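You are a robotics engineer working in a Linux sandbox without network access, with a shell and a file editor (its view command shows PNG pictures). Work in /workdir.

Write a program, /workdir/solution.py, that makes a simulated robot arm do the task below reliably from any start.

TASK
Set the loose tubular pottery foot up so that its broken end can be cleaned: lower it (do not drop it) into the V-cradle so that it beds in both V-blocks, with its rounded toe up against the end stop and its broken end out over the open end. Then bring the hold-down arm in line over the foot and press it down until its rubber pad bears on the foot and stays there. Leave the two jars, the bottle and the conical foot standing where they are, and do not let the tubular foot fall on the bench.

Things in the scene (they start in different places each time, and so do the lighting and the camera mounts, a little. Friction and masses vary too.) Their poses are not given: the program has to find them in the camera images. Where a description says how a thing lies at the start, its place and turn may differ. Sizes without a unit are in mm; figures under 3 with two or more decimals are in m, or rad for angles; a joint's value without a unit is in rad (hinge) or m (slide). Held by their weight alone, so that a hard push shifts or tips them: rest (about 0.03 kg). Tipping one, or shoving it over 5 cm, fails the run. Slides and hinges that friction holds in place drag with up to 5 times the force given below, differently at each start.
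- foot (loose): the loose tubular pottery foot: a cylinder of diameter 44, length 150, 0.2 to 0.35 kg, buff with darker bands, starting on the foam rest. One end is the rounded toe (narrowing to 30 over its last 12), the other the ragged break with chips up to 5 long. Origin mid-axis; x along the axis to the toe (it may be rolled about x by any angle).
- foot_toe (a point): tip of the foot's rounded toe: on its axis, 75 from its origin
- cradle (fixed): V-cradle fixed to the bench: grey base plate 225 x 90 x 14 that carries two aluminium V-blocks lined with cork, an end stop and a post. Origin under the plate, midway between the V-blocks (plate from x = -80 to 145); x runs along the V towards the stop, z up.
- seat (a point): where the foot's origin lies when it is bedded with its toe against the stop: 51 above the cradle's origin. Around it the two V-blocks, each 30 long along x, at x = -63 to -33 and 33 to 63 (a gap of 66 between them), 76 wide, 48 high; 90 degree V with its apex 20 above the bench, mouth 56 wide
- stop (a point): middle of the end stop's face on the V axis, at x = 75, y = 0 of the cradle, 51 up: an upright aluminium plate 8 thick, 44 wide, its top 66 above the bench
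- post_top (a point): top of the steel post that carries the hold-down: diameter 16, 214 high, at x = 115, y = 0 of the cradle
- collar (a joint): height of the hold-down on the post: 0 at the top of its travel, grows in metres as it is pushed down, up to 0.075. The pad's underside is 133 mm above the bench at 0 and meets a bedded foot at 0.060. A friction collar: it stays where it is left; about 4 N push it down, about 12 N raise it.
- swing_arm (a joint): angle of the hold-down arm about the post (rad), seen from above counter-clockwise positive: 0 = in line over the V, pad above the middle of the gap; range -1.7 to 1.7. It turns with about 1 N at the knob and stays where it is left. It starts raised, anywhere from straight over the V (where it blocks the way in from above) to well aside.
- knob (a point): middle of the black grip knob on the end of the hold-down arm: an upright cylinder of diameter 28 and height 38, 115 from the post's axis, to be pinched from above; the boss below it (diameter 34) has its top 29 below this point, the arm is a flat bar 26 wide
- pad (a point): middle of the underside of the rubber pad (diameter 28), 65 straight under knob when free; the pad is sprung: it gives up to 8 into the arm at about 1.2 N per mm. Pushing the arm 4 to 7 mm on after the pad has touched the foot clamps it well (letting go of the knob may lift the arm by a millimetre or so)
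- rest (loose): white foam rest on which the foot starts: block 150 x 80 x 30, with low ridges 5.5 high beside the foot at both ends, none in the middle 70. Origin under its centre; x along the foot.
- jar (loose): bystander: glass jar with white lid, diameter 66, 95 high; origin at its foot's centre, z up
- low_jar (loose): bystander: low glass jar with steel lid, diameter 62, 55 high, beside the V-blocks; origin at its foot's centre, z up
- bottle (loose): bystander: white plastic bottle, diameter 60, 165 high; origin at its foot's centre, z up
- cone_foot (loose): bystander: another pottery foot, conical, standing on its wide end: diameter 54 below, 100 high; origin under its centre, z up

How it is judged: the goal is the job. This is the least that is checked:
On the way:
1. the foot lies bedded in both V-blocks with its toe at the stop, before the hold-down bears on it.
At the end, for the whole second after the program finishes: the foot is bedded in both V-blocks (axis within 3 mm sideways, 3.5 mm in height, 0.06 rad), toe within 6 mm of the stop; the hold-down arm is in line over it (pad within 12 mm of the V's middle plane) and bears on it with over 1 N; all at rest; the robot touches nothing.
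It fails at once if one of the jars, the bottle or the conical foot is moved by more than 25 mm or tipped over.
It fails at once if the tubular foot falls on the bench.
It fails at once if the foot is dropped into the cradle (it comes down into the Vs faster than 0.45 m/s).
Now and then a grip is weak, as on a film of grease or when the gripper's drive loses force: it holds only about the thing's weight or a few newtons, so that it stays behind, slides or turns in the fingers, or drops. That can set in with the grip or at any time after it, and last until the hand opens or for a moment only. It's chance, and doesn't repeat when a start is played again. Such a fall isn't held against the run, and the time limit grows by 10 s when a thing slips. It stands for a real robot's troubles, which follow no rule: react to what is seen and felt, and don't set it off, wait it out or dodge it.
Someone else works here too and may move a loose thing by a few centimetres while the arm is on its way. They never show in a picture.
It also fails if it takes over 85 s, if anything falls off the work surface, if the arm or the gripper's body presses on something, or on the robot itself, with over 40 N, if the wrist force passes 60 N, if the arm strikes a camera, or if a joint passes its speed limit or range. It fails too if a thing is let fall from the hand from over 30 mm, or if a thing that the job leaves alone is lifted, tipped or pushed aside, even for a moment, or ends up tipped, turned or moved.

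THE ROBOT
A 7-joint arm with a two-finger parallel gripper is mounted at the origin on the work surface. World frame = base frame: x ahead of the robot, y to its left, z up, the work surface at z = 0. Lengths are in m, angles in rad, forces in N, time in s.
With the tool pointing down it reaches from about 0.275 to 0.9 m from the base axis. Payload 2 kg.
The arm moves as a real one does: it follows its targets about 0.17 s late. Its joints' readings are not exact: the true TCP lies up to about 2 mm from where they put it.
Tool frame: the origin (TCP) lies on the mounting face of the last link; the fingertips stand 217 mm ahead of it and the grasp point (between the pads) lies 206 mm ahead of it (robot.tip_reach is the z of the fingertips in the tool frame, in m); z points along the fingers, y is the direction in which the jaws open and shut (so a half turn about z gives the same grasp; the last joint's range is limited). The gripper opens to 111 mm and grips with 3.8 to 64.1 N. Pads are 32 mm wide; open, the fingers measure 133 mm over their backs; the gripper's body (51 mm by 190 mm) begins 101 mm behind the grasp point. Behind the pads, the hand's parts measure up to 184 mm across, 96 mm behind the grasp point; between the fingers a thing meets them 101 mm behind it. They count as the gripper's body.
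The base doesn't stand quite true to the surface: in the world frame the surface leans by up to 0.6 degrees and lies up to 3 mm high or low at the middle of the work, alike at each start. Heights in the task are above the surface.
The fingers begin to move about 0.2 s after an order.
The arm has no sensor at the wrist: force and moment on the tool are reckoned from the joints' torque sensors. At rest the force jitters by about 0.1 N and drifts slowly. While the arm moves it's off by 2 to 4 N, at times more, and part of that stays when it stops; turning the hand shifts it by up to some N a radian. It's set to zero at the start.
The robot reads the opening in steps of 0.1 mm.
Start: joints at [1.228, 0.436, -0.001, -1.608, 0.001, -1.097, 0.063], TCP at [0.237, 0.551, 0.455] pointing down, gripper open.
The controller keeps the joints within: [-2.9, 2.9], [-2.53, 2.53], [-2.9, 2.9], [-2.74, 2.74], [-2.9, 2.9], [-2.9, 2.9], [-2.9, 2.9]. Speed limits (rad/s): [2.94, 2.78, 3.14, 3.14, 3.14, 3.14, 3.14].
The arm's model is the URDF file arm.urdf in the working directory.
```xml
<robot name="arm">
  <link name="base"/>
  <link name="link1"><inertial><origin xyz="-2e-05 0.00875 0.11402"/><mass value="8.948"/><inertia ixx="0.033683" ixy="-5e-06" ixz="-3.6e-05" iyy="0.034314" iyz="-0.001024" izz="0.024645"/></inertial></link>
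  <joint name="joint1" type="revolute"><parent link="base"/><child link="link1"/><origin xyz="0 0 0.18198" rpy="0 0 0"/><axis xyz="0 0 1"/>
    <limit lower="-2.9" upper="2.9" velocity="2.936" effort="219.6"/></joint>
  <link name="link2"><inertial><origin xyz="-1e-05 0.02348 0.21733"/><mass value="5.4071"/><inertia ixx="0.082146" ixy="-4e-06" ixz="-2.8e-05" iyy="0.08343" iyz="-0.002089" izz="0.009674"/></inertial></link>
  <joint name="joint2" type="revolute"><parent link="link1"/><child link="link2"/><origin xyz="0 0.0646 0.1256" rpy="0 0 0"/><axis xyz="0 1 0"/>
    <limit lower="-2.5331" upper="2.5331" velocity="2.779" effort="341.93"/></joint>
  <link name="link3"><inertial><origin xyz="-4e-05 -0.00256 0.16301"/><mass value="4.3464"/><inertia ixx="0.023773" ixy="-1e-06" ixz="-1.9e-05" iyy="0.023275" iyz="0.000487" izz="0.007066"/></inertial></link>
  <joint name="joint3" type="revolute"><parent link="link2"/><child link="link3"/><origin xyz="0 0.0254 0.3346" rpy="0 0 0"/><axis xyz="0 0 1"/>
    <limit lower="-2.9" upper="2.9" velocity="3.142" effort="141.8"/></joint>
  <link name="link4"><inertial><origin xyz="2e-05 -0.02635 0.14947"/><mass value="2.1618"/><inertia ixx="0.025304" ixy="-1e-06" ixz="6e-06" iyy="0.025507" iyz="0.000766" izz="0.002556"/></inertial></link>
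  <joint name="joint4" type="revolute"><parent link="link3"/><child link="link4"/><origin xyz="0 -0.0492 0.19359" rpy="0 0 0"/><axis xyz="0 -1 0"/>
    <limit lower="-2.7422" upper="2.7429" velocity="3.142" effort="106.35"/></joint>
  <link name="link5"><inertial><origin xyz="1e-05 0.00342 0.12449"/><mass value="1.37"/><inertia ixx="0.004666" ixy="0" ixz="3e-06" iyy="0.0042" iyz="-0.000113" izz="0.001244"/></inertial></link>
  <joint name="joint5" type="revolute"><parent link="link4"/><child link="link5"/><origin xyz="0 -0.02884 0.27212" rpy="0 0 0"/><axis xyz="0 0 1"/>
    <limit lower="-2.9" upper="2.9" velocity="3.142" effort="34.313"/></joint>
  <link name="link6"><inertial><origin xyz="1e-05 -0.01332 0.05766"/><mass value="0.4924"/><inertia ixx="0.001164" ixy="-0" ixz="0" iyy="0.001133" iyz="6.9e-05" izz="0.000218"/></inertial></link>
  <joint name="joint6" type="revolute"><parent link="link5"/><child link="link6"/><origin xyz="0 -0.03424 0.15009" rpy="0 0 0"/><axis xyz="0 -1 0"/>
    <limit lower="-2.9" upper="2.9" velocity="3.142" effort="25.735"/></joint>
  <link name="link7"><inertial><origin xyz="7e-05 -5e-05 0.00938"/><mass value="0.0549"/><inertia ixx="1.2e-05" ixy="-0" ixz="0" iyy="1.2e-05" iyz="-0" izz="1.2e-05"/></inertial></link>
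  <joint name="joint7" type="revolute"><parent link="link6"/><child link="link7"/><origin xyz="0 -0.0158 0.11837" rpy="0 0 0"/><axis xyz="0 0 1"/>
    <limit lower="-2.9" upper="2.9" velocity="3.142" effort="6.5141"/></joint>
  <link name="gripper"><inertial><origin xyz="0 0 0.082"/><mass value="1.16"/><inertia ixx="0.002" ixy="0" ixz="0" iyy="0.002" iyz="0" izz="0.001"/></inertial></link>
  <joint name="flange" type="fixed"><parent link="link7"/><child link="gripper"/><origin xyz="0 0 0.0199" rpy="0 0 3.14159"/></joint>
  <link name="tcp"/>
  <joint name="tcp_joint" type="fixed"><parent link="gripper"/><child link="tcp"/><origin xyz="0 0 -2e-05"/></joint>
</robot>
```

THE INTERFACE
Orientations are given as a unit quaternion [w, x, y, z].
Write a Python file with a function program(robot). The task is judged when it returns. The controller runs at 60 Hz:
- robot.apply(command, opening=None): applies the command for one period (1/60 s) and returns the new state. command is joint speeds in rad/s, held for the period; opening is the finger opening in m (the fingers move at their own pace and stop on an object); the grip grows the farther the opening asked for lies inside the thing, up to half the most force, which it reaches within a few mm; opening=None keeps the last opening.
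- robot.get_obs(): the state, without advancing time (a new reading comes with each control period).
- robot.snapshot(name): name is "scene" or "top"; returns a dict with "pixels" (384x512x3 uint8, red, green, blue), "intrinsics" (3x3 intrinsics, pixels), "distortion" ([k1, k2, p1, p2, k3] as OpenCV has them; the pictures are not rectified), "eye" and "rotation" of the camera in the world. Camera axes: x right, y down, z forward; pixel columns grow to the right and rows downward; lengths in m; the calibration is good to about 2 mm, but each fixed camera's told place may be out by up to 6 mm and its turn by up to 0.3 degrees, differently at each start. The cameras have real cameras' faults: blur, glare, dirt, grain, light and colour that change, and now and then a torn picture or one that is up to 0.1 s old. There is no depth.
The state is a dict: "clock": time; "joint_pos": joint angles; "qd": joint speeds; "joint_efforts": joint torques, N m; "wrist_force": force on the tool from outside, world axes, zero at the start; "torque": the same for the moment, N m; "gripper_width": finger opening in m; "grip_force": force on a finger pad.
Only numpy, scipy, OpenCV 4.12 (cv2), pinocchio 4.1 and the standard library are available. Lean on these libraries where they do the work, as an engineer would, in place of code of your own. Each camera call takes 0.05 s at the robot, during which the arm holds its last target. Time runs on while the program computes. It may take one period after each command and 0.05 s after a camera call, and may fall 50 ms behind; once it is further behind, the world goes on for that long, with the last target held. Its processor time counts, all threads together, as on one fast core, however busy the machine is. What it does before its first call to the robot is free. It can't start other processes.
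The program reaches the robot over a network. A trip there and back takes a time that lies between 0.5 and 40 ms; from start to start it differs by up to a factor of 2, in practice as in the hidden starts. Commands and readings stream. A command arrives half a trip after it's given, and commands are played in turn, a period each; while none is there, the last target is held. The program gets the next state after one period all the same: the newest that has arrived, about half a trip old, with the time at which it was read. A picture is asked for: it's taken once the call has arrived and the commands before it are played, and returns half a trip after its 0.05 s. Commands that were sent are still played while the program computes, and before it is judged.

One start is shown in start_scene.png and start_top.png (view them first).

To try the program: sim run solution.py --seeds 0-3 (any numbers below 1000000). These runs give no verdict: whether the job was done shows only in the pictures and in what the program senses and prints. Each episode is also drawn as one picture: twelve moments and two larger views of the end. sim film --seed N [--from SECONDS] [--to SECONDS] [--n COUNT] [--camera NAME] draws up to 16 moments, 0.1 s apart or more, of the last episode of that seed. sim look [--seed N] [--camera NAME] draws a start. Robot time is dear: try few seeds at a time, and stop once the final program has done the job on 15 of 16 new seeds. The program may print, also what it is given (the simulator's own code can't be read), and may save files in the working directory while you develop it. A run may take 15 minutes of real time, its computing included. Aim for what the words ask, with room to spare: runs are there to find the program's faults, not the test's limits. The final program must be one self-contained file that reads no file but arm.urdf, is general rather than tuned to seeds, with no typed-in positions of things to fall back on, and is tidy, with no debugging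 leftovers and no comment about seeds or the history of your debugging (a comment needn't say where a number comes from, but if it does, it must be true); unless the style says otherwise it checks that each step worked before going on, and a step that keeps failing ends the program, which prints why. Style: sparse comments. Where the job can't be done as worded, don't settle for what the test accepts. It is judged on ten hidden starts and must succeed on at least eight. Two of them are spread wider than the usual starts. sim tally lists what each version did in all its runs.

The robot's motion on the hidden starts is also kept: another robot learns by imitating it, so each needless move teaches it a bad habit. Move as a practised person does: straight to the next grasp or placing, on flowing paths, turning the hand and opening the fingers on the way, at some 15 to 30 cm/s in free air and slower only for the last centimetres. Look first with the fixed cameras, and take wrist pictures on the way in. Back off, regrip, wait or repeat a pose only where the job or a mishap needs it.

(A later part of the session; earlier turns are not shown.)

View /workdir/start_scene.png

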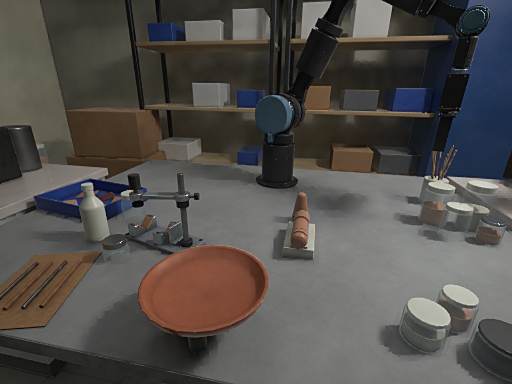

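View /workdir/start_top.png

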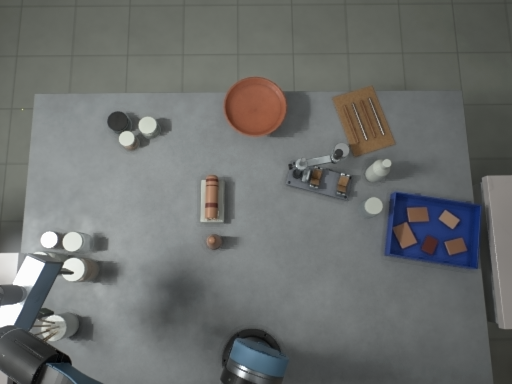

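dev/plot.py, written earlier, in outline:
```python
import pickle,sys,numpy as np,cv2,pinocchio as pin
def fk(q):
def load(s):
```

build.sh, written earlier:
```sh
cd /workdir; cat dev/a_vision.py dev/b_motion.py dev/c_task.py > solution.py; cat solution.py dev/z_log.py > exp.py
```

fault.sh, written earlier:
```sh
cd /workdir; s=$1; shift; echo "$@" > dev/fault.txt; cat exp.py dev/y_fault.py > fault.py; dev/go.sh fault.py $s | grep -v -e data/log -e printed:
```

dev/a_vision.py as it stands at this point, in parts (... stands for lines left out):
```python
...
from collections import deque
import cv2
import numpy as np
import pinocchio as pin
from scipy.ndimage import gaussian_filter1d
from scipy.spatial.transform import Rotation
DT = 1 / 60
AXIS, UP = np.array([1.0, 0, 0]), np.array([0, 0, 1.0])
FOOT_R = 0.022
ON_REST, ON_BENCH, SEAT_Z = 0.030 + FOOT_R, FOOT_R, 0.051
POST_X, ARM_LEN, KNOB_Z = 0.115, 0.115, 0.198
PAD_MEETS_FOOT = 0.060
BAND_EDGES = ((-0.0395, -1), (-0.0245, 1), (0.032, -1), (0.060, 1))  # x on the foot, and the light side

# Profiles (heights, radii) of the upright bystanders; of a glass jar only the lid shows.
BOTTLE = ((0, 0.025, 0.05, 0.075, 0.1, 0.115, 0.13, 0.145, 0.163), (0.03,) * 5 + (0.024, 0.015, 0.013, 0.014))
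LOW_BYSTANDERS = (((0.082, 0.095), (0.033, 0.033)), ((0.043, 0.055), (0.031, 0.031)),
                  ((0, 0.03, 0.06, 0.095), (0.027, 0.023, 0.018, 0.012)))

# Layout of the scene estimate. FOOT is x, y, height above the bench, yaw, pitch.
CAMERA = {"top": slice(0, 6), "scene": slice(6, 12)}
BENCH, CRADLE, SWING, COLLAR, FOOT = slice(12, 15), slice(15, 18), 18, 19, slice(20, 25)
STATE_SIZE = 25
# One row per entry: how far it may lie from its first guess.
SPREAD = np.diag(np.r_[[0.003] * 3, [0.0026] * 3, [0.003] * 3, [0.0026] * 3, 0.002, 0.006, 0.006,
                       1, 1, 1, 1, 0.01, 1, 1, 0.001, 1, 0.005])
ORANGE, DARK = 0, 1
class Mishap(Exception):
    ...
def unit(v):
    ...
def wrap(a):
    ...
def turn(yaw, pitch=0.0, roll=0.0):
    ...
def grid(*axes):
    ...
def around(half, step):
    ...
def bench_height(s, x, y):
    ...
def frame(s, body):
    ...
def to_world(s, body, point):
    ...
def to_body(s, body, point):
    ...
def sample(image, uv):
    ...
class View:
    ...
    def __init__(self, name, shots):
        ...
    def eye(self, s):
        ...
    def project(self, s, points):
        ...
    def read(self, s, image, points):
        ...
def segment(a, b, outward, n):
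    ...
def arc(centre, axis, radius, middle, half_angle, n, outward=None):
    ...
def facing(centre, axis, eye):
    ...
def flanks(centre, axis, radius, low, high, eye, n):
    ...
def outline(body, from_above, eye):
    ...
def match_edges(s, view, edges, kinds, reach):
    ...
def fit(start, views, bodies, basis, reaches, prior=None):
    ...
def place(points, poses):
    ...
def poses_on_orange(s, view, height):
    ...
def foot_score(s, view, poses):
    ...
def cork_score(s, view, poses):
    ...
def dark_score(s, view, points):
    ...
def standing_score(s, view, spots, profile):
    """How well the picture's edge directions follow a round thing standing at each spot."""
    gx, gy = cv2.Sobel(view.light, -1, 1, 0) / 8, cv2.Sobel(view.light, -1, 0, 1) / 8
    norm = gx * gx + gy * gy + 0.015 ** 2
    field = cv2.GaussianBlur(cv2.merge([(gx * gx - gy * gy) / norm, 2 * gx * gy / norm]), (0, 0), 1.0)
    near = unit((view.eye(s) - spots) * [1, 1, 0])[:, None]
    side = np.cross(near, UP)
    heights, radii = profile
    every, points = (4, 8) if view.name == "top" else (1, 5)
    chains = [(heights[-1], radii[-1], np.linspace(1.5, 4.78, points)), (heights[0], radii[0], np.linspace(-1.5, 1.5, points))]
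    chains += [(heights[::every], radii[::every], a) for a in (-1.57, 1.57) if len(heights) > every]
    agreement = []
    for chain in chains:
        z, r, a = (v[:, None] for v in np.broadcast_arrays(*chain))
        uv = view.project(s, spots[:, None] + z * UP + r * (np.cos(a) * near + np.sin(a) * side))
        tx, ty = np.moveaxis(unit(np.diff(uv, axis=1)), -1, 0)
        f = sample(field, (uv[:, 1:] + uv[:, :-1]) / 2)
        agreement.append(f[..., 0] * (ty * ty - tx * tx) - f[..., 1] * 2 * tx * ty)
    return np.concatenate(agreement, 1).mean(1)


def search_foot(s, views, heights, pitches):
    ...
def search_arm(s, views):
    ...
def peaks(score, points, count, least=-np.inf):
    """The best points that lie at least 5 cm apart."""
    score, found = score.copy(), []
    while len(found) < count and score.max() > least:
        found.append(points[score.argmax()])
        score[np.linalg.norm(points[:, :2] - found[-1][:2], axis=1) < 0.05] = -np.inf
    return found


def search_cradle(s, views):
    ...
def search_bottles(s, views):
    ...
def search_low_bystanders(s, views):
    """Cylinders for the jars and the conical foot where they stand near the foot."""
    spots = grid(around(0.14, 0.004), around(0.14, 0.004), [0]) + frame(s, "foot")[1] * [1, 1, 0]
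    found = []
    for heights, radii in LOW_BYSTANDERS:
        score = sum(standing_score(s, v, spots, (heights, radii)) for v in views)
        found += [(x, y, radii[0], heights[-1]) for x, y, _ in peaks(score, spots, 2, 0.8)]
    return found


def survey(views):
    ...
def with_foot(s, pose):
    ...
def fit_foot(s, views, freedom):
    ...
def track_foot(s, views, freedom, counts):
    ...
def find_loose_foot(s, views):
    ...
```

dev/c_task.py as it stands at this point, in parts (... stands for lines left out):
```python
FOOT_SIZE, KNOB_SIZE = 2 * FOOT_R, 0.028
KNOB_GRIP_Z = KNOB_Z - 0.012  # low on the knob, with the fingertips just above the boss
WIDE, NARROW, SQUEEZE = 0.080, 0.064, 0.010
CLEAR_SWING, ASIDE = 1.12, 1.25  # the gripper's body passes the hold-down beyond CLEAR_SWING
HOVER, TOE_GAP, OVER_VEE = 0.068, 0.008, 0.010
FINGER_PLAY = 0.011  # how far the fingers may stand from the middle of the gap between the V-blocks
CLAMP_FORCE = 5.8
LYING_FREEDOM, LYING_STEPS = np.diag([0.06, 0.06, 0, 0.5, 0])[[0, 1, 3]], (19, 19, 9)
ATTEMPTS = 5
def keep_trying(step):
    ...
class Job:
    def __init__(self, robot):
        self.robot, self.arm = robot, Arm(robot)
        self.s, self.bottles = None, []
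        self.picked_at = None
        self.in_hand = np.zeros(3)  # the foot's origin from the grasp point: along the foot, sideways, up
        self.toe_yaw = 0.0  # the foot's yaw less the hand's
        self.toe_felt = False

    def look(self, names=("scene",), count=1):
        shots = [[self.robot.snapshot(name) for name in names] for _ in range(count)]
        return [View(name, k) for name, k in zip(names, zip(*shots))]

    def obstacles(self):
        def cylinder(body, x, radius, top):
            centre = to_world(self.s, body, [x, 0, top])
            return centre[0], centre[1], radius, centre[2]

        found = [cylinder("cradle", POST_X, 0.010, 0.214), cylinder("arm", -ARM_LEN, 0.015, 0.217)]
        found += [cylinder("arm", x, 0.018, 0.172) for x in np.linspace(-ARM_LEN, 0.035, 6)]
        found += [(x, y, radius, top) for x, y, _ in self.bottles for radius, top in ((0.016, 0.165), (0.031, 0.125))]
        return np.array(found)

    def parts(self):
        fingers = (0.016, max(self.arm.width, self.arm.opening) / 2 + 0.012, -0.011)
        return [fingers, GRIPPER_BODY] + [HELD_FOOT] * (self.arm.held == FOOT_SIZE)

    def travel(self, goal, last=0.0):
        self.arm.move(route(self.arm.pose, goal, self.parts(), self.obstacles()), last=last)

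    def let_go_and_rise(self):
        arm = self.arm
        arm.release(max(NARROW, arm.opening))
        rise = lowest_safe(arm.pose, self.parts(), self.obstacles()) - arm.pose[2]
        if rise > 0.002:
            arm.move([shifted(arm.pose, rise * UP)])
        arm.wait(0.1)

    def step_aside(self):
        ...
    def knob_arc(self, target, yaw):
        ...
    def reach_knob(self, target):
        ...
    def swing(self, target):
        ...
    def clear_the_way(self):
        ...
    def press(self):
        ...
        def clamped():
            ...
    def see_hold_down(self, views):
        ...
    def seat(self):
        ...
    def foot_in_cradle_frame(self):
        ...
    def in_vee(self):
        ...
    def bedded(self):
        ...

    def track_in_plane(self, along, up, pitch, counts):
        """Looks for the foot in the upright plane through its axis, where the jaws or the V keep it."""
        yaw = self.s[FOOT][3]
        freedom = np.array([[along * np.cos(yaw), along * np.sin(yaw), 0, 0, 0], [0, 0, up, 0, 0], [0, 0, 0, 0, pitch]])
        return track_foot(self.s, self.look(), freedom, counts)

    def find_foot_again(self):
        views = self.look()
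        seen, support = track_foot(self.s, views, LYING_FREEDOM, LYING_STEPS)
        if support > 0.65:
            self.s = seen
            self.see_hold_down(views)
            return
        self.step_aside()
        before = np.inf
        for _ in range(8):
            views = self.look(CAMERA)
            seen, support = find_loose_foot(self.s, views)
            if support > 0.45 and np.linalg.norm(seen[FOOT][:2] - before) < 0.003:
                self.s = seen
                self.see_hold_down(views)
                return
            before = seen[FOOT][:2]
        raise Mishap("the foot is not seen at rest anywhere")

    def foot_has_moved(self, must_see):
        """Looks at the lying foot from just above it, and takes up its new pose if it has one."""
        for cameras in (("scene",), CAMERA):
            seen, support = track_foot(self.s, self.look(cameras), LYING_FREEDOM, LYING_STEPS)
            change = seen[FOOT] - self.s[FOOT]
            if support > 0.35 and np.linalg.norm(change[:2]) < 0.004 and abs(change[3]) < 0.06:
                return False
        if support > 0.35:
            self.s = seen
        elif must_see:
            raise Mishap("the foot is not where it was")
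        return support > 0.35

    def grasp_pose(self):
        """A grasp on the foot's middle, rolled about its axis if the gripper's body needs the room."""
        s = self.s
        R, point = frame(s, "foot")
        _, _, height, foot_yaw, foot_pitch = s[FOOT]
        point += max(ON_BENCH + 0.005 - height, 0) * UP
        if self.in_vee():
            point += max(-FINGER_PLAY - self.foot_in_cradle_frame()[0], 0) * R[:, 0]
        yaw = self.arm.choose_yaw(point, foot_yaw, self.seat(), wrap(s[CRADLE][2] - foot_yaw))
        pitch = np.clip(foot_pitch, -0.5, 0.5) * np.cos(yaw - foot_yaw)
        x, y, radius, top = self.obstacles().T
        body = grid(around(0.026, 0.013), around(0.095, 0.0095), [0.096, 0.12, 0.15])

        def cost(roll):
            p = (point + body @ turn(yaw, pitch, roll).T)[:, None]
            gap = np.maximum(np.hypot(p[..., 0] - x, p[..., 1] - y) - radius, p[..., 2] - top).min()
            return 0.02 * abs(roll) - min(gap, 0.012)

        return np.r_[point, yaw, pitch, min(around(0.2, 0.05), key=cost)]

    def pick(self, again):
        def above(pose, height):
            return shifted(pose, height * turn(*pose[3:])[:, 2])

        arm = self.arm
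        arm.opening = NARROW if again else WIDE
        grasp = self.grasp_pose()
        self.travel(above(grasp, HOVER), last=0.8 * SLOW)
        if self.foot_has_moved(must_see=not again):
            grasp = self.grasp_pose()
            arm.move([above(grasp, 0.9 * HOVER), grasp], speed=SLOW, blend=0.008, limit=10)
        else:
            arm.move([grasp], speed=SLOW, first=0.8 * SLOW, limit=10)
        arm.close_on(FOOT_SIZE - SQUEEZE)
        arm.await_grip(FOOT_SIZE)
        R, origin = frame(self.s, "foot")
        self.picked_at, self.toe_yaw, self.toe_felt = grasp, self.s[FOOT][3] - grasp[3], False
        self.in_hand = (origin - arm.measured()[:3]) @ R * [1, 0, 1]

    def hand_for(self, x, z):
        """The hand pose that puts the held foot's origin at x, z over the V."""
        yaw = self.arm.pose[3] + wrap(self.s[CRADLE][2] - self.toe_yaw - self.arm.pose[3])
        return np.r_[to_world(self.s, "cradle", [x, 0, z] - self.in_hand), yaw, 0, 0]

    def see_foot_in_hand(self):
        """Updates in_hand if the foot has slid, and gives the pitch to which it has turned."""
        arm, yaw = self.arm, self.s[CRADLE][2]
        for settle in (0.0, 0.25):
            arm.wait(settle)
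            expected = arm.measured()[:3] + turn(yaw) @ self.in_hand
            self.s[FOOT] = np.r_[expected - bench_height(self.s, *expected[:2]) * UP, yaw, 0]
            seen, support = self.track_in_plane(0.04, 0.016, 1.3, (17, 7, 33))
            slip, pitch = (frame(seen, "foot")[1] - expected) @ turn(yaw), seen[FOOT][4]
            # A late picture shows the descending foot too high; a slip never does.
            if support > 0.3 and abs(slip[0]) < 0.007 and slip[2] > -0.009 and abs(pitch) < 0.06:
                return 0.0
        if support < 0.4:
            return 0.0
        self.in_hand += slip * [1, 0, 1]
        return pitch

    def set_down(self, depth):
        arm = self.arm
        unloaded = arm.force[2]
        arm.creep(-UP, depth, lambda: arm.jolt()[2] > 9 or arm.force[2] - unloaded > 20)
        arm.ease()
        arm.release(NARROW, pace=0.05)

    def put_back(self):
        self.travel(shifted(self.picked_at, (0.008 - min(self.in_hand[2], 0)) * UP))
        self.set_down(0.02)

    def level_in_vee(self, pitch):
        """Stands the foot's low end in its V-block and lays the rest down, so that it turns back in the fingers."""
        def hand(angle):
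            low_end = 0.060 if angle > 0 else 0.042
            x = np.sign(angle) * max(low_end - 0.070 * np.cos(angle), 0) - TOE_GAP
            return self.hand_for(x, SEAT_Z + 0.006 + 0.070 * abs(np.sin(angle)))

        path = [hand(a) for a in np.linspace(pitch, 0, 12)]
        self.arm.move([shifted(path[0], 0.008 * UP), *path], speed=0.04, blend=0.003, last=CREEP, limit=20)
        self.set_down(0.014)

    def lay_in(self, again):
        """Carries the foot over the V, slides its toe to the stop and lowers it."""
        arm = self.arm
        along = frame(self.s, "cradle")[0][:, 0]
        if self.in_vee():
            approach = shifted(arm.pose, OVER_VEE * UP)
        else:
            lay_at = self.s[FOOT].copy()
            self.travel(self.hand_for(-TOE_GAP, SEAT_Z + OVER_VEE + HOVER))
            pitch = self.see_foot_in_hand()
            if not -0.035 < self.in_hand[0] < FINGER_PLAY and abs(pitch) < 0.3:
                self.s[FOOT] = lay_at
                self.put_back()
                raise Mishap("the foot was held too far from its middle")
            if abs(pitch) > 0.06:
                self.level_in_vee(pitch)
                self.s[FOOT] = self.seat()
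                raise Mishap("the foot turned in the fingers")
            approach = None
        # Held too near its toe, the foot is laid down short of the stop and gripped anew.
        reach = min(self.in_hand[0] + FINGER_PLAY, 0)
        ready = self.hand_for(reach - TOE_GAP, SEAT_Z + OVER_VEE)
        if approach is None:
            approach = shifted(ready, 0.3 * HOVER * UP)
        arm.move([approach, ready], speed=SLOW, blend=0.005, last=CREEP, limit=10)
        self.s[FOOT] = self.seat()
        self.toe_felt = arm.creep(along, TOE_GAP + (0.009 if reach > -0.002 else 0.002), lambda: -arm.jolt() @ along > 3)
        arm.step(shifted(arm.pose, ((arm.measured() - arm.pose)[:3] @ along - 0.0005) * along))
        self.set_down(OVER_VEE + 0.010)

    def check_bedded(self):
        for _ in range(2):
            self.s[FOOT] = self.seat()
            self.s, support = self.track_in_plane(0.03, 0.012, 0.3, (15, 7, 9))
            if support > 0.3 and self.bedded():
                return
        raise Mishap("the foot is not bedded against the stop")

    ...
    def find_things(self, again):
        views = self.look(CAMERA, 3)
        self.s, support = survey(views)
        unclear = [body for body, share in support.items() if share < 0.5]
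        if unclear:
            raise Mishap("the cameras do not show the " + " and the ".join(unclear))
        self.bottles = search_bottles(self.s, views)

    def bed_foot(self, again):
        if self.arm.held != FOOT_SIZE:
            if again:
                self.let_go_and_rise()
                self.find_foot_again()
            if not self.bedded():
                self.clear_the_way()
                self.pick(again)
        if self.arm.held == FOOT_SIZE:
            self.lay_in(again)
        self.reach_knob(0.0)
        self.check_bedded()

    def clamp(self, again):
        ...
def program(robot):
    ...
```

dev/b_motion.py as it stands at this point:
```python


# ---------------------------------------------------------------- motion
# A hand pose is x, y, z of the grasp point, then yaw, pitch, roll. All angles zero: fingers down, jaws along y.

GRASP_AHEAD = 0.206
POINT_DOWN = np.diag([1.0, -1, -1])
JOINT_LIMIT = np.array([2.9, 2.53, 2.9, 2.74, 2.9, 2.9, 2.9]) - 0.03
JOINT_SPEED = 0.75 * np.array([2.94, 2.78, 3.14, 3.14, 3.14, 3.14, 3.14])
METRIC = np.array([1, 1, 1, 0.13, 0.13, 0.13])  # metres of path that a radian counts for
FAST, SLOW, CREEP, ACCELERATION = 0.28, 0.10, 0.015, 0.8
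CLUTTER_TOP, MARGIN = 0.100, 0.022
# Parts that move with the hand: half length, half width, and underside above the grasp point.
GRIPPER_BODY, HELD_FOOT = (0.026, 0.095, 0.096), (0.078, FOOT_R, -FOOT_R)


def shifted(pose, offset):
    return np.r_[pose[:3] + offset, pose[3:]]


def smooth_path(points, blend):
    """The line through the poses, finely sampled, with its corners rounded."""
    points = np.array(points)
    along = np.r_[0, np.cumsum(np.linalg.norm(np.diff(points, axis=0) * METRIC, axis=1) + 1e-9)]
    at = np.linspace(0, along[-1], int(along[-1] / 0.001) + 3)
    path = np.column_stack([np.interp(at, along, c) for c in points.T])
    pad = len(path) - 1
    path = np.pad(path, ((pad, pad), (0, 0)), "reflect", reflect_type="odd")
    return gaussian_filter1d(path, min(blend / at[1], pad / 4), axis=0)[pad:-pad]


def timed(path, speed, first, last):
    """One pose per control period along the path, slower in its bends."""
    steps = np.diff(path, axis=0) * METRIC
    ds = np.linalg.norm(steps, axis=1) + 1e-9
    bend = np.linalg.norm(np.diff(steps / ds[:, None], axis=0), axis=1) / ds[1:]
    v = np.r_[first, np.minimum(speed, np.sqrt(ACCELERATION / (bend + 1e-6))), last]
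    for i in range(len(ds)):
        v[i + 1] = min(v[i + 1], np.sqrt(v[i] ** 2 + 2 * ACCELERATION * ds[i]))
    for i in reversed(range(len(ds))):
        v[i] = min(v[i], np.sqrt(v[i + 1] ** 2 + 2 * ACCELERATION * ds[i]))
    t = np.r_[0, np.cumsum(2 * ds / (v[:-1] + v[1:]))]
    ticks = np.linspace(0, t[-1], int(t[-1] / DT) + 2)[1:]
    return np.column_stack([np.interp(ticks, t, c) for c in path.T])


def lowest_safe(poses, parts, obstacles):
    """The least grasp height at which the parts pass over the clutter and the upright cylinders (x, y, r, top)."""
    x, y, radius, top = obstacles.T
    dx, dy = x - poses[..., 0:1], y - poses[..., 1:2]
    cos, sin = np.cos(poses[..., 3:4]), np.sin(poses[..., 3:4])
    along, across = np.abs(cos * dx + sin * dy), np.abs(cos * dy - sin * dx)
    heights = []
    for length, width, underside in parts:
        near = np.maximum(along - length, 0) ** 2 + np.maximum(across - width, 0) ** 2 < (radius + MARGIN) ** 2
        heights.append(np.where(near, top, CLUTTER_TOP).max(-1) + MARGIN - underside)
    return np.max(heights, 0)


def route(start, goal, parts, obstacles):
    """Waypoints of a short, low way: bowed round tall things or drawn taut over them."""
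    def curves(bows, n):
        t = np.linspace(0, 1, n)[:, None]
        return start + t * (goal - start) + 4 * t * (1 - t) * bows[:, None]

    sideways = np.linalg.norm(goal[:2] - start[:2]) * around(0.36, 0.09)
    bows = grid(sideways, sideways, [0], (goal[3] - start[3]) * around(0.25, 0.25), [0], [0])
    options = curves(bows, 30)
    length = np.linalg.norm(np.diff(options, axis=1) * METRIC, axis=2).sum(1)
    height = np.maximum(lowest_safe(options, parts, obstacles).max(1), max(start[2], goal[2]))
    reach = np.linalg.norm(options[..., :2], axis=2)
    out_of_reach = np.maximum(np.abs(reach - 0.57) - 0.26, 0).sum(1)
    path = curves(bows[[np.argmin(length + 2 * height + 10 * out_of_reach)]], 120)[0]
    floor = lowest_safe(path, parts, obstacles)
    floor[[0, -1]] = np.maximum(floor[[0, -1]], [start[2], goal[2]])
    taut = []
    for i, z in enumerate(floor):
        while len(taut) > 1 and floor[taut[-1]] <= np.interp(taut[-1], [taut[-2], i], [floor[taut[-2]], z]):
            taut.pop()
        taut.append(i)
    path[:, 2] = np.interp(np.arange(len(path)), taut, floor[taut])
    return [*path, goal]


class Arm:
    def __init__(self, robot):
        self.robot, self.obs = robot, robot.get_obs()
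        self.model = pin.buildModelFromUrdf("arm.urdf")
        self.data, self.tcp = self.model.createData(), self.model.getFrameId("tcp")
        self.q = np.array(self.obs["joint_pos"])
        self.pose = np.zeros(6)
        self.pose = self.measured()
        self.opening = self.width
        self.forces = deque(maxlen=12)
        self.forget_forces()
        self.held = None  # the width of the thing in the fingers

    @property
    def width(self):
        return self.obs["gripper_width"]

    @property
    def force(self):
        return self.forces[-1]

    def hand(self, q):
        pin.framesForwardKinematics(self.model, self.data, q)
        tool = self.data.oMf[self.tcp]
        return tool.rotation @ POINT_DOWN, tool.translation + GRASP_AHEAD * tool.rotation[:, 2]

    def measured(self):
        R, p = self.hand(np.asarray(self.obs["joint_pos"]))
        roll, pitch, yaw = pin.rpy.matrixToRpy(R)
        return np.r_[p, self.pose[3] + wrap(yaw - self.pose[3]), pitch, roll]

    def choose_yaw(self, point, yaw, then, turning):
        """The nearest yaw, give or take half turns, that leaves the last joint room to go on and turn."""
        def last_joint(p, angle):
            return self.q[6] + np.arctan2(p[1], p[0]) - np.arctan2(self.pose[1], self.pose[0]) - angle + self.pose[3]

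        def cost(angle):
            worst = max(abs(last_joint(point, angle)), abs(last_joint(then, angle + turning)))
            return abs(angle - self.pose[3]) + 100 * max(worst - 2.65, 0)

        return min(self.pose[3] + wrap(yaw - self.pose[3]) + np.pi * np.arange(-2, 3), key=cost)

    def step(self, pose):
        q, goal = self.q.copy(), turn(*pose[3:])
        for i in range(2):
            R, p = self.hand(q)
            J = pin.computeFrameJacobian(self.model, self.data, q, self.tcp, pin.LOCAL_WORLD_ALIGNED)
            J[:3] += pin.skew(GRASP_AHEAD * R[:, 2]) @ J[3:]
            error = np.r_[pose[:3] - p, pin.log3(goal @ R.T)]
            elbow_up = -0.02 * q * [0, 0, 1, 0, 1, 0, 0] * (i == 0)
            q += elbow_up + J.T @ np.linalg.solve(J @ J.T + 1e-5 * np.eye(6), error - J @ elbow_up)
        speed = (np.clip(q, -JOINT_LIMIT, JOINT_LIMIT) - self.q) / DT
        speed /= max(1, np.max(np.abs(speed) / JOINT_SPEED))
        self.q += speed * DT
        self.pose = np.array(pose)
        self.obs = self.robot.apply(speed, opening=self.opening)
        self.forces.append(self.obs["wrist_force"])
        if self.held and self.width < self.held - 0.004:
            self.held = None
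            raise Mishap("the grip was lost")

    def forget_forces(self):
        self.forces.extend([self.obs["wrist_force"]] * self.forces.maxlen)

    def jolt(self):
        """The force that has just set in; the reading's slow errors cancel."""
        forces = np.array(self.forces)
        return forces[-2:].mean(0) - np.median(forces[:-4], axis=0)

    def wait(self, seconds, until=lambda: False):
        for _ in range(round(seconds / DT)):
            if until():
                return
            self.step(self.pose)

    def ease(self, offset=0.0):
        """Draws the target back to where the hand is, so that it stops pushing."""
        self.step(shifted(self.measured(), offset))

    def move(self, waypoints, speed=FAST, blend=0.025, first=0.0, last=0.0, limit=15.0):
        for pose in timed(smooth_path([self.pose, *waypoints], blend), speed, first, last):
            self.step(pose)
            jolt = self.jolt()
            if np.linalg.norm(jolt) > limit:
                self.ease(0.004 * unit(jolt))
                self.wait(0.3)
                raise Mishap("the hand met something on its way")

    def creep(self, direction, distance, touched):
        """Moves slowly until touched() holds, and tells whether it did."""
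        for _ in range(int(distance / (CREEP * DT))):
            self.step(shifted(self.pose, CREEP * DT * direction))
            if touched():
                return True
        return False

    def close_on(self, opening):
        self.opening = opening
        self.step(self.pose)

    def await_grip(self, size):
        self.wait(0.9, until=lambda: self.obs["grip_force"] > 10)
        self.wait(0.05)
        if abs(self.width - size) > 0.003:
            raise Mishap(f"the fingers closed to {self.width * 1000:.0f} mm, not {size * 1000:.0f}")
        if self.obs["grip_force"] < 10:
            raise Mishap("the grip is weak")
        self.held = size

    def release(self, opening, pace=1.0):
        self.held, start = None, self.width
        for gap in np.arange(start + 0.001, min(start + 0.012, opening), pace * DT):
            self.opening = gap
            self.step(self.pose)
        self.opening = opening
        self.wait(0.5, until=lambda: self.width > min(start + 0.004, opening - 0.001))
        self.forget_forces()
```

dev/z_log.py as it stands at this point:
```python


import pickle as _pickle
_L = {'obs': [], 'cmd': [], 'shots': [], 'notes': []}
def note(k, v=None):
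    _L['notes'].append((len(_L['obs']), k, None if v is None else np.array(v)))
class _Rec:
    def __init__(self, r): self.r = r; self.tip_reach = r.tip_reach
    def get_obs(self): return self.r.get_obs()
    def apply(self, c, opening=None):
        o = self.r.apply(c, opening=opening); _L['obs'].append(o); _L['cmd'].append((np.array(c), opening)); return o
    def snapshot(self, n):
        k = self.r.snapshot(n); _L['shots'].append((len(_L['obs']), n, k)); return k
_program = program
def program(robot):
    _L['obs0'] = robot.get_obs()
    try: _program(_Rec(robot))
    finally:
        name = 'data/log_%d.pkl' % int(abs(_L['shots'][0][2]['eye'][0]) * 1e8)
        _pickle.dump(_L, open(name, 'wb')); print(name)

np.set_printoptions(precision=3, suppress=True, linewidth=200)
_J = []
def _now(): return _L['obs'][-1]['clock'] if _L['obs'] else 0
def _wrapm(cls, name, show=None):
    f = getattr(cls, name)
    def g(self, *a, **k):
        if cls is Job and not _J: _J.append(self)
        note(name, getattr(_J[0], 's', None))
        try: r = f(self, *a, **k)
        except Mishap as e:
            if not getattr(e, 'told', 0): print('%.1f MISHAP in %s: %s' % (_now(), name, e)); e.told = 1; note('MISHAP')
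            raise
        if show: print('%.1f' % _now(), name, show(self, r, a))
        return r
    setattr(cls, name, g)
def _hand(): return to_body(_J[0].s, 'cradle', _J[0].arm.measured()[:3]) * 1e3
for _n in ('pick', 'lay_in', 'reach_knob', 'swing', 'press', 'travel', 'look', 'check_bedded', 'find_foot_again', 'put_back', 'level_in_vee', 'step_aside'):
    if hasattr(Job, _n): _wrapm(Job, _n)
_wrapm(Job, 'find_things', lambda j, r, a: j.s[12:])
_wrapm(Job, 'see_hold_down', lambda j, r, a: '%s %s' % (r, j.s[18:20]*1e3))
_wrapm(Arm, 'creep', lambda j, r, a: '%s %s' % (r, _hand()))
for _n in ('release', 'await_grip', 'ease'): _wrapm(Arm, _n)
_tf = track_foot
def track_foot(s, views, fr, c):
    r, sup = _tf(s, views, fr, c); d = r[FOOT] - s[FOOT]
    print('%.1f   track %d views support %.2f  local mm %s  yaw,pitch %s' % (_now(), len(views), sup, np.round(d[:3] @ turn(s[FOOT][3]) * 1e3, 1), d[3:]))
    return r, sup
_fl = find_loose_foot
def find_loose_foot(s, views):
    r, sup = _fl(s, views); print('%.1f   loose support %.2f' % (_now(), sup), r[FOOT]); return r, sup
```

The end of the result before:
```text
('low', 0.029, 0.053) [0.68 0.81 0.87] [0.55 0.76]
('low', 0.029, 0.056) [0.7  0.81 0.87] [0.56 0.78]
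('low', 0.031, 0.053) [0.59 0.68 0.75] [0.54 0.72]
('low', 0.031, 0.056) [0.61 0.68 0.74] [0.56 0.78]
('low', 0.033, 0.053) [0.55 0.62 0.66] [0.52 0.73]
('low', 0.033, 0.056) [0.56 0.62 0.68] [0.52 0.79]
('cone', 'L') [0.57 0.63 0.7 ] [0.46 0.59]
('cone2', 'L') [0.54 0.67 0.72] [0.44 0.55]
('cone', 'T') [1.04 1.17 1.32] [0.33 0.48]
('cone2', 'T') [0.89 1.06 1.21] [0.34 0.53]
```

```bash
cd /workdir; python3 - <<'E'
def rep(a,b):
    global t
    assert t.count(a)==1,(a,t.count(a)); t=t.replace(a,b)
def between(a,b,new):
    global t
    i=t.index(a); j=t.index(b,i) if b else len(t); t=t[:i]+new+t[j:]
t=open('dev/a_vision.py').read()
between("LOW_BYSTANDERS =","\n# Layout of",'''JAR, LOW_JAR = ((0.082, 0.095), (0.033, 0.033)), ((0.044, 0.055), (0.029, 0.029))
CONE = ((0, 0.03, 0.06, 0.095), (0.027, 0.023, 0.018, 0.012))
''')
rep('''    gx, gy = cv2.Sobel(view.light, -1, 1, 0) / 8, cv2.Sobel(view.light, -1, 0, 1) / 8
''','''    image = 0.4 * view.tint if profile is CONE else view.light
    gx, gy = cv2.Sobel(image, -1, 1, 0) / 8, cv2.Sobel(image, -1, 0, 1) / 8
''')
rep('''    every, points = (4, 8) if view.name == "top" else (1, 5)
    chains = [(heights[-1], radii[-1], np.linspace(1.5, 4.78, points)), (heights[0], radii[0], np.linspace(-1.5, 1.5, points))]
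''','''    every, points = (4, 8) if view.name == "top" else (1, 5)
    chains = [(heights[-1], radii[-1], np.linspace(1.5, 4.78, points)),
              (heights[0], radii[0], np.linspace(-1.5, 1.5, points))]
''')
between("    for heights, radii in LOW_BYSTANDERS","    return found",'''    for profile in (JAR, LOW_JAR, CONE):
        score = sum(standing_score(s, v, spots, profile) for v in views)
        found += [(x, y, profile[1][0] + 0.001, profile[0][-1]) for x, y, _ in peaks(score, spots, 2, 0.7)]
''')
open('dev/a_vision.py','w').write(t)

t=open('dev/c_task.py').read()
rep('''        self.s, self.bottles = None, []
        self.picked_at = None
''','''        self.s, self.bottles, self.low_bystanders = None, [], []
        self.on_rest = None  # the foot's pose when it last lay on the foam rest
''')
between("    def obstacles(self):","    def parts(self):",'''    def cylinder(self, body, x, y, radius, top):
        centre = to_world(self.s, body, [x, y, top])
        return centre[0], centre[1], radius, centre[2]

    def tall_things(self):
        found = [self.cylinder("cradle", POST_X, 0, 0.010, 0.214), self.cylinder("arm", -ARM_LEN, 0, 0.015, 0.217)]
        found += [self.cylinder("arm", x, 0, 0.018, 0.172) for x in np.linspace(-ARM_LEN, 0.035, 6)]
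        return np.array(found + self.bottles)

    def low_things(self):
        found = [self.cylinder("cradle", x, y, 0.015, 0.048) for x, y in grid([-0.048, 0.048], around(0.03, 0.015))]
        found += [self.cylinder("cradle", 0.079, y, 0.008, 0.066) for y in around(0.015, 0.015)]
        rest = place(grid(around(0.055, 0.0275), [-0.02, 0.02], [0]), self.on_rest[None])[0]
        return np.array(found + [(x, y, 0.021, 0.030) for x, y, _ in rest] + self.low_bystanders)

''')
t=t.replace("self.obstacles()","self.tall_things()")
between("    def find_foot_again","    def foot_has_moved",'''    def find_foot_again(self):
        views, expected = self.look(), self.s
        self.s, support = track_foot(expected, views, LYING_FREEDOM, LYING_STEPS)
        # One camera is enough only where the foot's height is known.
        if support < 0.65 or not (np.linalg.norm((self.s - expected)[FOOT][:2]) < 0.012 or self.in_vee()):
            self.s = expected
            self.step_aside()
            views = self.watch_foot_settle()
            self.low_bystanders = search_low_bystanders(self.s, views)
        self.see_hold_down(views)

    def watch_foot_settle(self):
        before = np.inf
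        for _ in range(8):
            views = self.look(CAMERA)
            seen, support = find_loose_foot(self.s, views)
            if support > 0.4 and np.linalg.norm(seen[FOOT][:2] - before) < 0.003:
                self.s = seen
                return views
            before = seen[FOOT][:2]
        raise Mishap("the foot is not seen at rest anywhere")

''')
between("    def grasp_pose","    def hand_for",'''    def grasp_pose(self):
        """A grasp on the foot's middle; rolled about its axis or shifted along it if the hand needs the room."""
        R, centre = frame(self.s, "foot")
        _, _, height, foot_yaw, foot_pitch = self.s[FOOT]
        centre += max(ON_BENCH + 0.005 - height, 0) * UP
        yaw = self.arm.choose_yaw(centre, foot_yaw, self.seat(), wrap(self.s[CRADLE][2] - foot_yaw))
        pitch = np.clip(foot_pitch, -0.5, 0.5) * np.cos(yaw - foot_yaw)
        jaw = self.arm.opening / 2
        hand = np.vstack([grid(around(0.016, 0.008), [-jaw - 0.011, -jaw, jaw, jaw + 0.011], [-0.011, 0.03, 0.07]),
                          grid(around(0.026, 0.013), around(0.095, 0.0095), [0.096, 0.13])])
        x, y, radius, top = np.vstack([self.tall_things(), self.low_things()]).T
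        options = grid(around(0.054, 0.006), around(0.2, 0.05))
        best, best_gap = None, -np.inf
        for shift, roll in options[np.argsort(np.abs(options) @ [10, 1], kind="stable")]:
            point = centre + shift * R[:, 0]
            p = (point + hand @ turn(yaw, pitch, roll).T)[:, None]
            gap = np.maximum(np.hypot(p[..., 0] - x, p[..., 1] - y) - radius, p[..., 2] - top).min()
            if gap > best_gap + 0.001:
                best, best_gap = np.r_[point, yaw, pitch, roll], gap
            if best_gap > 0.007:
                break
        if best_gap < -0.004:
            raise Mishap("there is no room for the fingers beside the foot")
        return best

    def pick(self, again):
        def above(pose, share=1.0):
            height = HOVER + max(ON_REST - self.s[FOOT][2], 0)
            return shifted(pose, share * height * turn(*pose[3:])[:, 2])

        arm = self.arm
        arm.opening, speed = (NARROW, 0.05) if again else (WIDE, SLOW)
        grasp = self.grasp_pose()
        self.travel(above(grasp), last=0.8 * speed)
        if self.foot_has_moved(must_see=not again):
            if not again:
                self.on_rest = self.s[FOOT].copy()
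            grasp = self.grasp_pose()
            arm.move([above(grasp, 0.9), grasp], speed, blend=0.008, limit=8)
        else:
            arm.move([grasp], speed, first=0.8 * speed, limit=8)
        arm.close_on(FOOT_SIZE - SQUEEZE)
        arm.await_grip(FOOT_SIZE)
        R, origin = frame(self.s, "foot")
        self.toe_yaw, self.toe_felt = self.s[FOOT][3] - grasp[3], False
        self.in_hand = (origin - arm.measured()[:3]) @ R * [1, 0, 1]

''')
between("    def hand_for","    def see_foot_in_hand",'''    def hand_holding(self, origin, foot_yaw):
        """The hand pose that holds the foot level with its origin there."""
        yaw = self.arm.pose[3] + wrap(foot_yaw - self.toe_yaw - self.arm.pose[3])
        if abs(self.arm.last_joint(origin, yaw)) > 2.8:
            yaw -= np.copysign(2 * np.pi, yaw - self.arm.pose[3])
        return np.r_[origin - turn(foot_yaw) @ self.in_hand, yaw, 0, 0]

    def over_vee(self, x, lift):
        return self.hand_holding(to_world(self.s, "cradle", [x, 0, SEAT_Z + lift]), self.s[CRADLE][2])

''')
between("    def put_back","    def level_in_vee",'''    def put_back_on_rest(self):
        self.s[FOOT] = self.on_rest
        pose = self.hand_holding(frame(self.s, "foot")[1], self.on_rest[3])
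        self.travel(shifted(pose, HOVER * UP), last=0.05)
        self.arm.move([shifted(pose, 0.008 * UP)], 0.05, first=0.05, last=CREEP, limit=10)
        self.set_down(0.016)

''')
rep("self.hand_for(x, SEAT_Z + 0.006 + 0.070 * abs(np.sin(angle)))","self.over_vee(x, 0.006 + 0.070 * abs(np.sin(angle)))")
between("    def lay_in","    def check_bedded",'''    def carry(self):
        """Brings the foot over the V. If it sits badly in the fingers, it is laid down to be gripped anew."""
        def off_centre():
            return not -0.035 < self.in_hand[0] < FINGER_PLAY

        pitch = 0.0
        if not off_centre():
            self.travel(self.over_vee(-TOE_GAP, OVER_VEE + HOVER))
            pitch = self.see_foot_in_hand()
        if off_centre() and abs(pitch) < 0.3:
            self.put_back_on_rest()
            raise Mishap("the foot was held too far from its middle")
        if abs(pitch) > 0.06:
            self.level_in_vee(pitch)
            self.s[FOOT] = self.seat()
            raise Mishap("the foot turned in the fingers")

    def lay_in(self):
        """Slides the foot's toe to the stop just above the V, then lowers it."""
        arm, from_vee = self.arm, self.in_vee()
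        if not from_vee:
            self.carry()
        # Held near its toe, the foot is laid down short of the stop; the next grip takes it the rest of the way.
        end = min(self.in_hand[0] + FINGER_PLAY, 0)
        ready = self.over_vee(end - TOE_GAP, OVER_VEE)
        via = shifted(arm.pose, OVER_VEE * UP) if from_vee else shifted(ready, 0.3 * HOVER * UP)
        arm.move([via, ready], SLOW, blend=0.005, last=CREEP, limit=10)
        self.s[FOOT] = self.seat()
        along = frame(self.s, "cradle")[0][:, 0]
        self.toe_felt = arm.creep(along, TOE_GAP + (0.009 if end > -0.002 else 0), lambda: -arm.jolt() @ along > 3)
        arm.step(shifted(arm.pose, ((arm.measured() - arm.pose)[:3] @ along - 0.0005) * along))
        self.set_down(OVER_VEE + 0.010)

''')
rep("self.lay_in(again)","self.lay_in()")
rep("if share < 0.5]","if share < 0.45]")
rep("        self.bottles = search_bottles(self.s, views)\n","        self.bottles, self.on_rest = search_bottles(self.s, views), self.s[FOOT].copy()\n")
rep('''        freedom = np.array([[along * np.cos(yaw), along * np.sin(yaw), 0, 0, 0], [0, 0, up, 0, 0], [0, 0, 0, 0, pitch]])
''','''        freedom = np.array([[np.cos(yaw), np.sin(yaw), 0, 0, 0], [0, 0, 1, 0, 0], [0, 0, 0, 0, 1]])
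        freedom *= [[along], [up], [pitch]]
''')
open('dev/c_task.py','w').write(t)

t=open('dev/b_motion.py').read()
between("    def choose_yaw","        return min(self.pose[3]",'''    def last_joint(self, point, yaw):
        """Roughly where the last joint stands with the hand at this point and yaw."""
        return self.q[6] + np.arctan2(point[1], point[0]) - np.arctan2(self.pose[1], self.pose[0]) - yaw + self.pose[3]

    def choose_yaw(self, point, yaw, then, turning):
        """The nearest yaw, give or take half turns, that leaves the last joint room to go on and turn."""
        def cost(angle):
            worst = max(abs(self.last_joint(point, angle)), abs(self.last_joint(then, angle + turning)))
            return abs(angle - self.pose[3]) + 100 * max(worst - 2.65, 0)

''')
open('dev/b_motion.py','w').write(t)
t=open('dev/z_log.py').read()
rep("'put_back'","'put_back_on_rest'")
t+='''_wrapm(Job, 'grasp_pose', lambda j, r, a: '%s from centre %s' % (r, (r[:3] - frame(j.s, 'foot')[1]) @ frame(j.s, 'foot')[0] * 1e3))
'''
open('dev/z_log.py','w').write(t)
E
sh dev/build.sh; sh dev/fault.sh 12 drop 1.6; sh dev/fault.sh 21 drop 1.3;  sh dev/fault.sh 16 turn 0.009 40 0.0438; sh dev/fault.sh 17 off -0.025
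```

```text
seed 12: ran (39.37 s, 0.92 s of it while the program computed)
  peaks (forces smoothed over 0.04 s; joint_speed as a share of its limit): {'wrist_N': 33.91, 'joint_speed': 0.48}
    0.0 find_things [ 0.     0.    -0.009  0.44   0.277  1.386  0.419  0.006  0.487 -0.239  0.052  0.204  0.   ]
    4.5 grasp_pose [ 0.487 -0.239  0.055  0.204  0.     0.   ] from centre [0. 0. 0.]
    7.4   track 1 views support 0.92  local mm [-0.  -0.1  0. ]  yaw,pitch [-0.004  0.   ]
    10.3 FAULT drop [ 0.466 -0.01   0.202  0.734 -0.001 -0.001]
    10.8 MISHAP in travel: the grip was lost
    bed_foot: the grip was lost
    11.2   track 1 views support 0.62  local mm [-50.7  31.8   0. ]  yaw,pitch [0.272 0.   ]
    12.8   loose support 0.68 [ 0.388  0.157  0.025  2.202 -0.005]
    12.8   loose support 0.67 [ 0.388  0.157  0.025  2.207 -0.002]
    12.8 see_hold_down True [1233.617    6.229]
    12.8 grasp_pose [ 0.413  0.123  0.026  2.207 -0.002  0.   ] from centre [-41.997   0.      1.792]
    15.4   track 1 views support 0.53  local mm [-3.6 -1.   0. ]  yaw,pitch [0.029 0.   ]
    22.4 creep True [-515.437 -103.163   56.536]
    22.7 MISHAP in lay_in: the foot was held too far from its middle
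    bed_foot: the foot was held too far from its middle
    23.5   track 1 views support 0.92  local mm [1.3 1.6 0. ]  yaw,pitch [0.033 0.   ]
    23.5 see_hold_down True [1233.58     6.218]
    23.5 grasp_pose [ 0.488 -0.238  0.055  0.237  0.     0.   ] from centre [0. 0. 0.]
    24.0   track 1 views support 0.92  local mm [-0. -0.  0.]  yaw,pitch [0.001 0.   ]
    28.9   track 1 views support 0.85  local mm [-0.9  0.  -1.2]  yaw,pitch [0. 0.]
    30.6 creep True [ 2.101 -0.319 61.92 ]
    31.4 creep True [ 2.148 -0.437 52.496]
    33.7   track 1 views support 0.89  local mm [0.2 0.  1.1]  yaw,pitch [0.    0.029]
    37.0 creep True [  2.111  -1.171 122.494]
    37.9 see_hold_down True [-12.951  64.761]
    37.9   track 1 views support 0.88  local mm [-0.4  0.   1.1]  yaw,pitch [0.    0.026]
seed 12 drawn, picture: /workdir/pics/film_83_12.png
1 run
seed 21: ran (32.25 s, 0.82 s of it while the program computed)
  peaks (forces smoothed over 0.04 s; joint_speed as a share of its limit): {'wrist_N': 25.47, 'joint_speed': 0.6}
    0.0 find_things [ 0.001  0.002 -0.004  0.502 -0.253  1.322  0.414  0.005  0.571  0.219  0.053  0.12  -0.   ]
    6.4 grasp_pose [ 0.571  0.219  0.053  0.12  -0.     0.   ] from centre [0. 0. 0.]
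    8.6   track 1 views support 0.83  local mm [-0.3 -0.1  0. ]  yaw,pitch [-0.003  0.   ]
    11.1 FAULT drop [ 0.517  0.079  0.176  0.457 -0.002 -0.001]
    11.6 MISHAP in travel: the grip was lost
    bed_foot: the grip was lost
    12.0   track 1 views support 0.50  local mm [-65.4  -0.8   0. ]  yaw,pitch [-0.151  0.   ]
    13.9   loose support 0.89 [ 0.536 -0.038  0.024  0.733  0.001]
    13.9   loose support 0.90 [ 0.536 -0.038  0.024  0.736  0.   ]
    13.9 see_hold_down True [1229.699    4.693]
    13.9 grasp_pose [ 0.536 -0.038  0.029  0.736  0.     0.   ] from centre [-0.    0.    3.33]
    17.0   track 1 views support 0.90  local mm [ 1.4 -0.3  0. ]  yaw,pitch [-0.003  0.   ]
    21.9   track 1 views support 0.57  local mm [1.6 0.  9.3]  yaw,pitch [ 0.    -0.001]
    23.5 creep True [ 0.169 -0.802 65.437]
    24.2 creep True [-0.27  -2.281 57.208]
    26.7   track 1 views support 0.71  local mm [-0.4 -0.   0.4]  yaw,pitch [ 0.    -0.004]
    29.9 creep True [  0.76   -1.562 122.925]
    30.8 see_hold_down True [ 1.527 63.414]
    30.8   track 1 views support 0.76  local mm [-1.3  0.   0.4]  yaw,pitch [ 0.    -0.008]
seed 21 drawn, picture: /workdir/pics/film_84_21.png
1 run
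seed 16: ran (18.97 s, 0.46 s of it while the program computed)
  peaks (forces smoothed over 0.04 s; joint_speed as a share of its limit): {'wrist_N': 22.99, 'joint_speed': 0.51}
    0.0 find_things [-0.001  0.003 -0.008  0.596  0.129  1.474 -1.225  0.015  0.628 -0.282  0.053 -3.158  0.   ]
    0.0 grasp_pose [ 0.628 -0.282  0.054 -0.017 -0.     0.   ] from centre [0. 0. 0.]
    4.5   track 1 views support 0.97  local mm [0.4 0.  0. ]  yaw,pitch [-0.004  0.   ]
    8.4   track 1 views support 0.75  local mm [-0.4  0.  12.2]  yaw,pitch [ 0.    -0.005]
    10.1 creep True [ 9.867 -0.816 61.869]
    11.0 creep True [ 9.836 -1.648 51.559]
    13.5   track 1 views support 0.93  local mm [0.8 0.  1.6]  yaw,pitch [0.    0.008]
    16.6 creep True [ -0.289  -2.257 123.198]
    17.6 see_hold_down True [ 5.965 63.579]
    17.6   track 1 views support 0.88  local mm [ 0.3 -0.   1. ]  yaw,pitch [0.    0.014]
seed 16 drawn, picture: /workdir/pics/film_85_16.png
1 run
seed 17: ran (33.4 s, 0.47 s of it while the program computed)
  peaks (forces smoothed over 0.04 s; joint_speed as a share of its limit): {'wrist_N': 26.69, 'joint_speed': 0.52}
    0.0 find_things [ 0.001 -0.001 -0.006  0.58  -0.253  1.481 -0.6    0.022  0.484  0.205  0.052  2.189  0.001]
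    5.9 grasp_pose [ 0.484  0.205  0.052 -0.953 -0.001  0.   ] from centre [0. 0. 0.]
    7.9   track 1 views support 0.89  local mm [-0.2 -0.9  0. ]  yaw,pitch [-0.008  0.   ]
    12.0   track 1 views support 0.68  local mm [26.  -0.  -0.7]  yaw,pitch [0.    0.005]
    12.3   track 1 views support 0.64  local mm [25.4  0.   0.1]  yaw,pitch [ 0. -0.]
    16.8 creep True [428.377 119.845  52.338]
    17.2 MISHAP in lay_in: the foot was held too far from its middle
    bed_foot: the foot was held too far from its middle
    18.0   track 1 views support 0.89  local mm [-0.8 -0.5  0. ]  yaw,pitch [-0.015  0.   ]
    18.0 see_hold_down True [-1252.677    22.214]
    18.0 grasp_pose [ 0.485  0.205  0.052 -0.968 -0.001  0.   ] from centre [0. 0. 0.]
    18.5   track 1 views support 0.92  local mm [-0.  -0.1  0. ]  yaw,pitch [0.003 0.   ]
    23.2   track 1 views support 0.69  local mm [ 1.5  0.  -0.8]  yaw,pitch [0.    0.004]
    24.9 creep True [ 0.5   -0.708 62.212]
    25.7 creep True [ 0.178 -1.792 53.35 ]
    27.9   track 1 views support 0.89  local mm [-0.1  0.   0.6]  yaw,pitch [ 0.    -0.001]
    31.0 creep True [ -0.447  -0.817 122.473]
    32.0 see_hold_down True [-9.844 63.932]
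    32.0   track 1 views support 0.86  local mm [-0.4 -0.   0.3]  yaw,pitch [ 0.    -0.003]
seed 17 drawn, picture: /workdir/pics/film_86_17.png
1 run
```

View /workdir/pics/film_83_12.png

```bash
cd /workdir; python3 - <<'E'
import sys; sys.path.insert(0,'dev')
from plot import *
L=load(16); k=(L['clock']>5.6)&(L['clock']<7.2); print(np.c_[L['gripper_width'][k]*1e3,L['grip_force'][k]][::6].T.round(1))
E
sh dev/fault.sh 18 turn 0.022 45 0.04385
```

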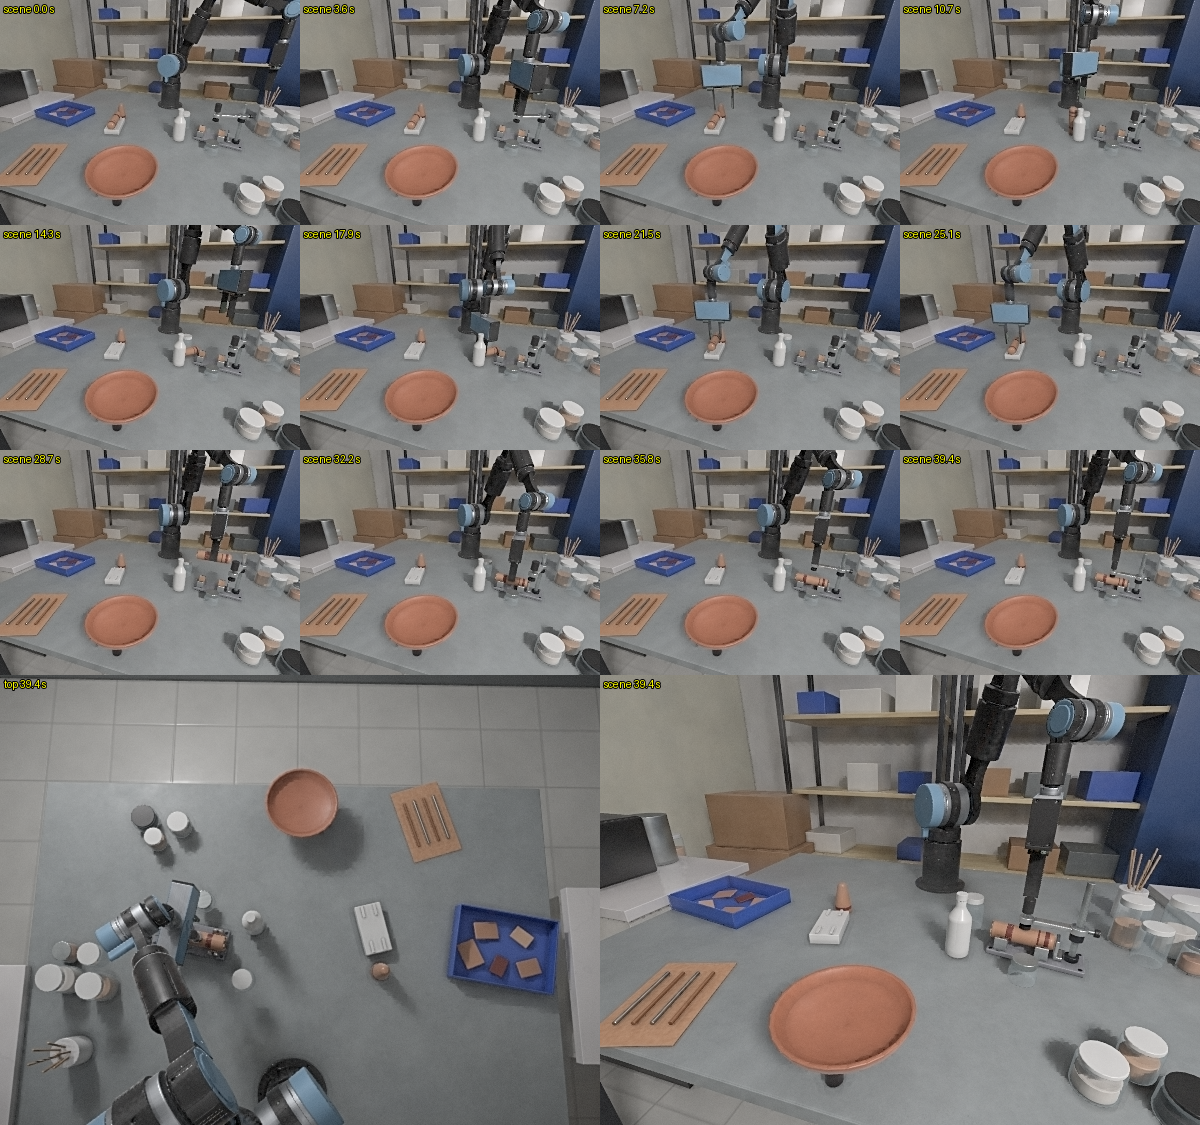

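```text
[[55.5 43.6 43.6 43.6 43.6 43.6 43.6 43.8 43.9 43.9 43.9 43.9 43.9 43.6
  43.6 43.6]
 [ 0.  32.  32.  32.  32.  32.  32.   9.   4.3  4.2  4.2  4.2  4.2 30.
  32.  32. ]]
seed 18: stopped at 16.76 s: the force at the wrist passed 60 N (16.76 s, 0.42 s of it while the program computed)
  peaks (forces smoothed over 0.04 s; joint_speed as a share of its limit): {'wrist_N': 60.0, 'joint_speed': 0.49}
    0.0 find_things [ 0.     0.007 -0.006  0.508  0.162  1.31  -0.506  0.015  0.645 -0.217  0.053  1.928  0.001]
    4.5 grasp_pose [ 0.645 -0.217  0.055 -1.213 -0.001  0.   ] from centre [0. 0. 0.]
    7.0   track 1 views support 1.00  local mm [0.  0.1 0. ]  yaw,pitch [-0.006  0.   ]
    11.3 MISHAP in travel: the hand met something on its way
    bed_foot: the hand met something on its way
    13.0 MISHAP in travel: the hand met something on its way
    bed_foot: the hand met something on its way
    14.8 MISHAP in travel: the hand met something on its way
    bed_foot: the hand met something on its way
    16.2   track 1 views support 0.39  local mm [30.7  0.  15.8]  yaw,pitch [ 0.    -1.337]
    16.5   track 1 views support 0.28  local mm [34.3  0.  10.7]  yaw,pitch [ 0.    -1.202]
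seed 18 drawn, picture: /workdir/pics/film_87_18.png
1 run
```

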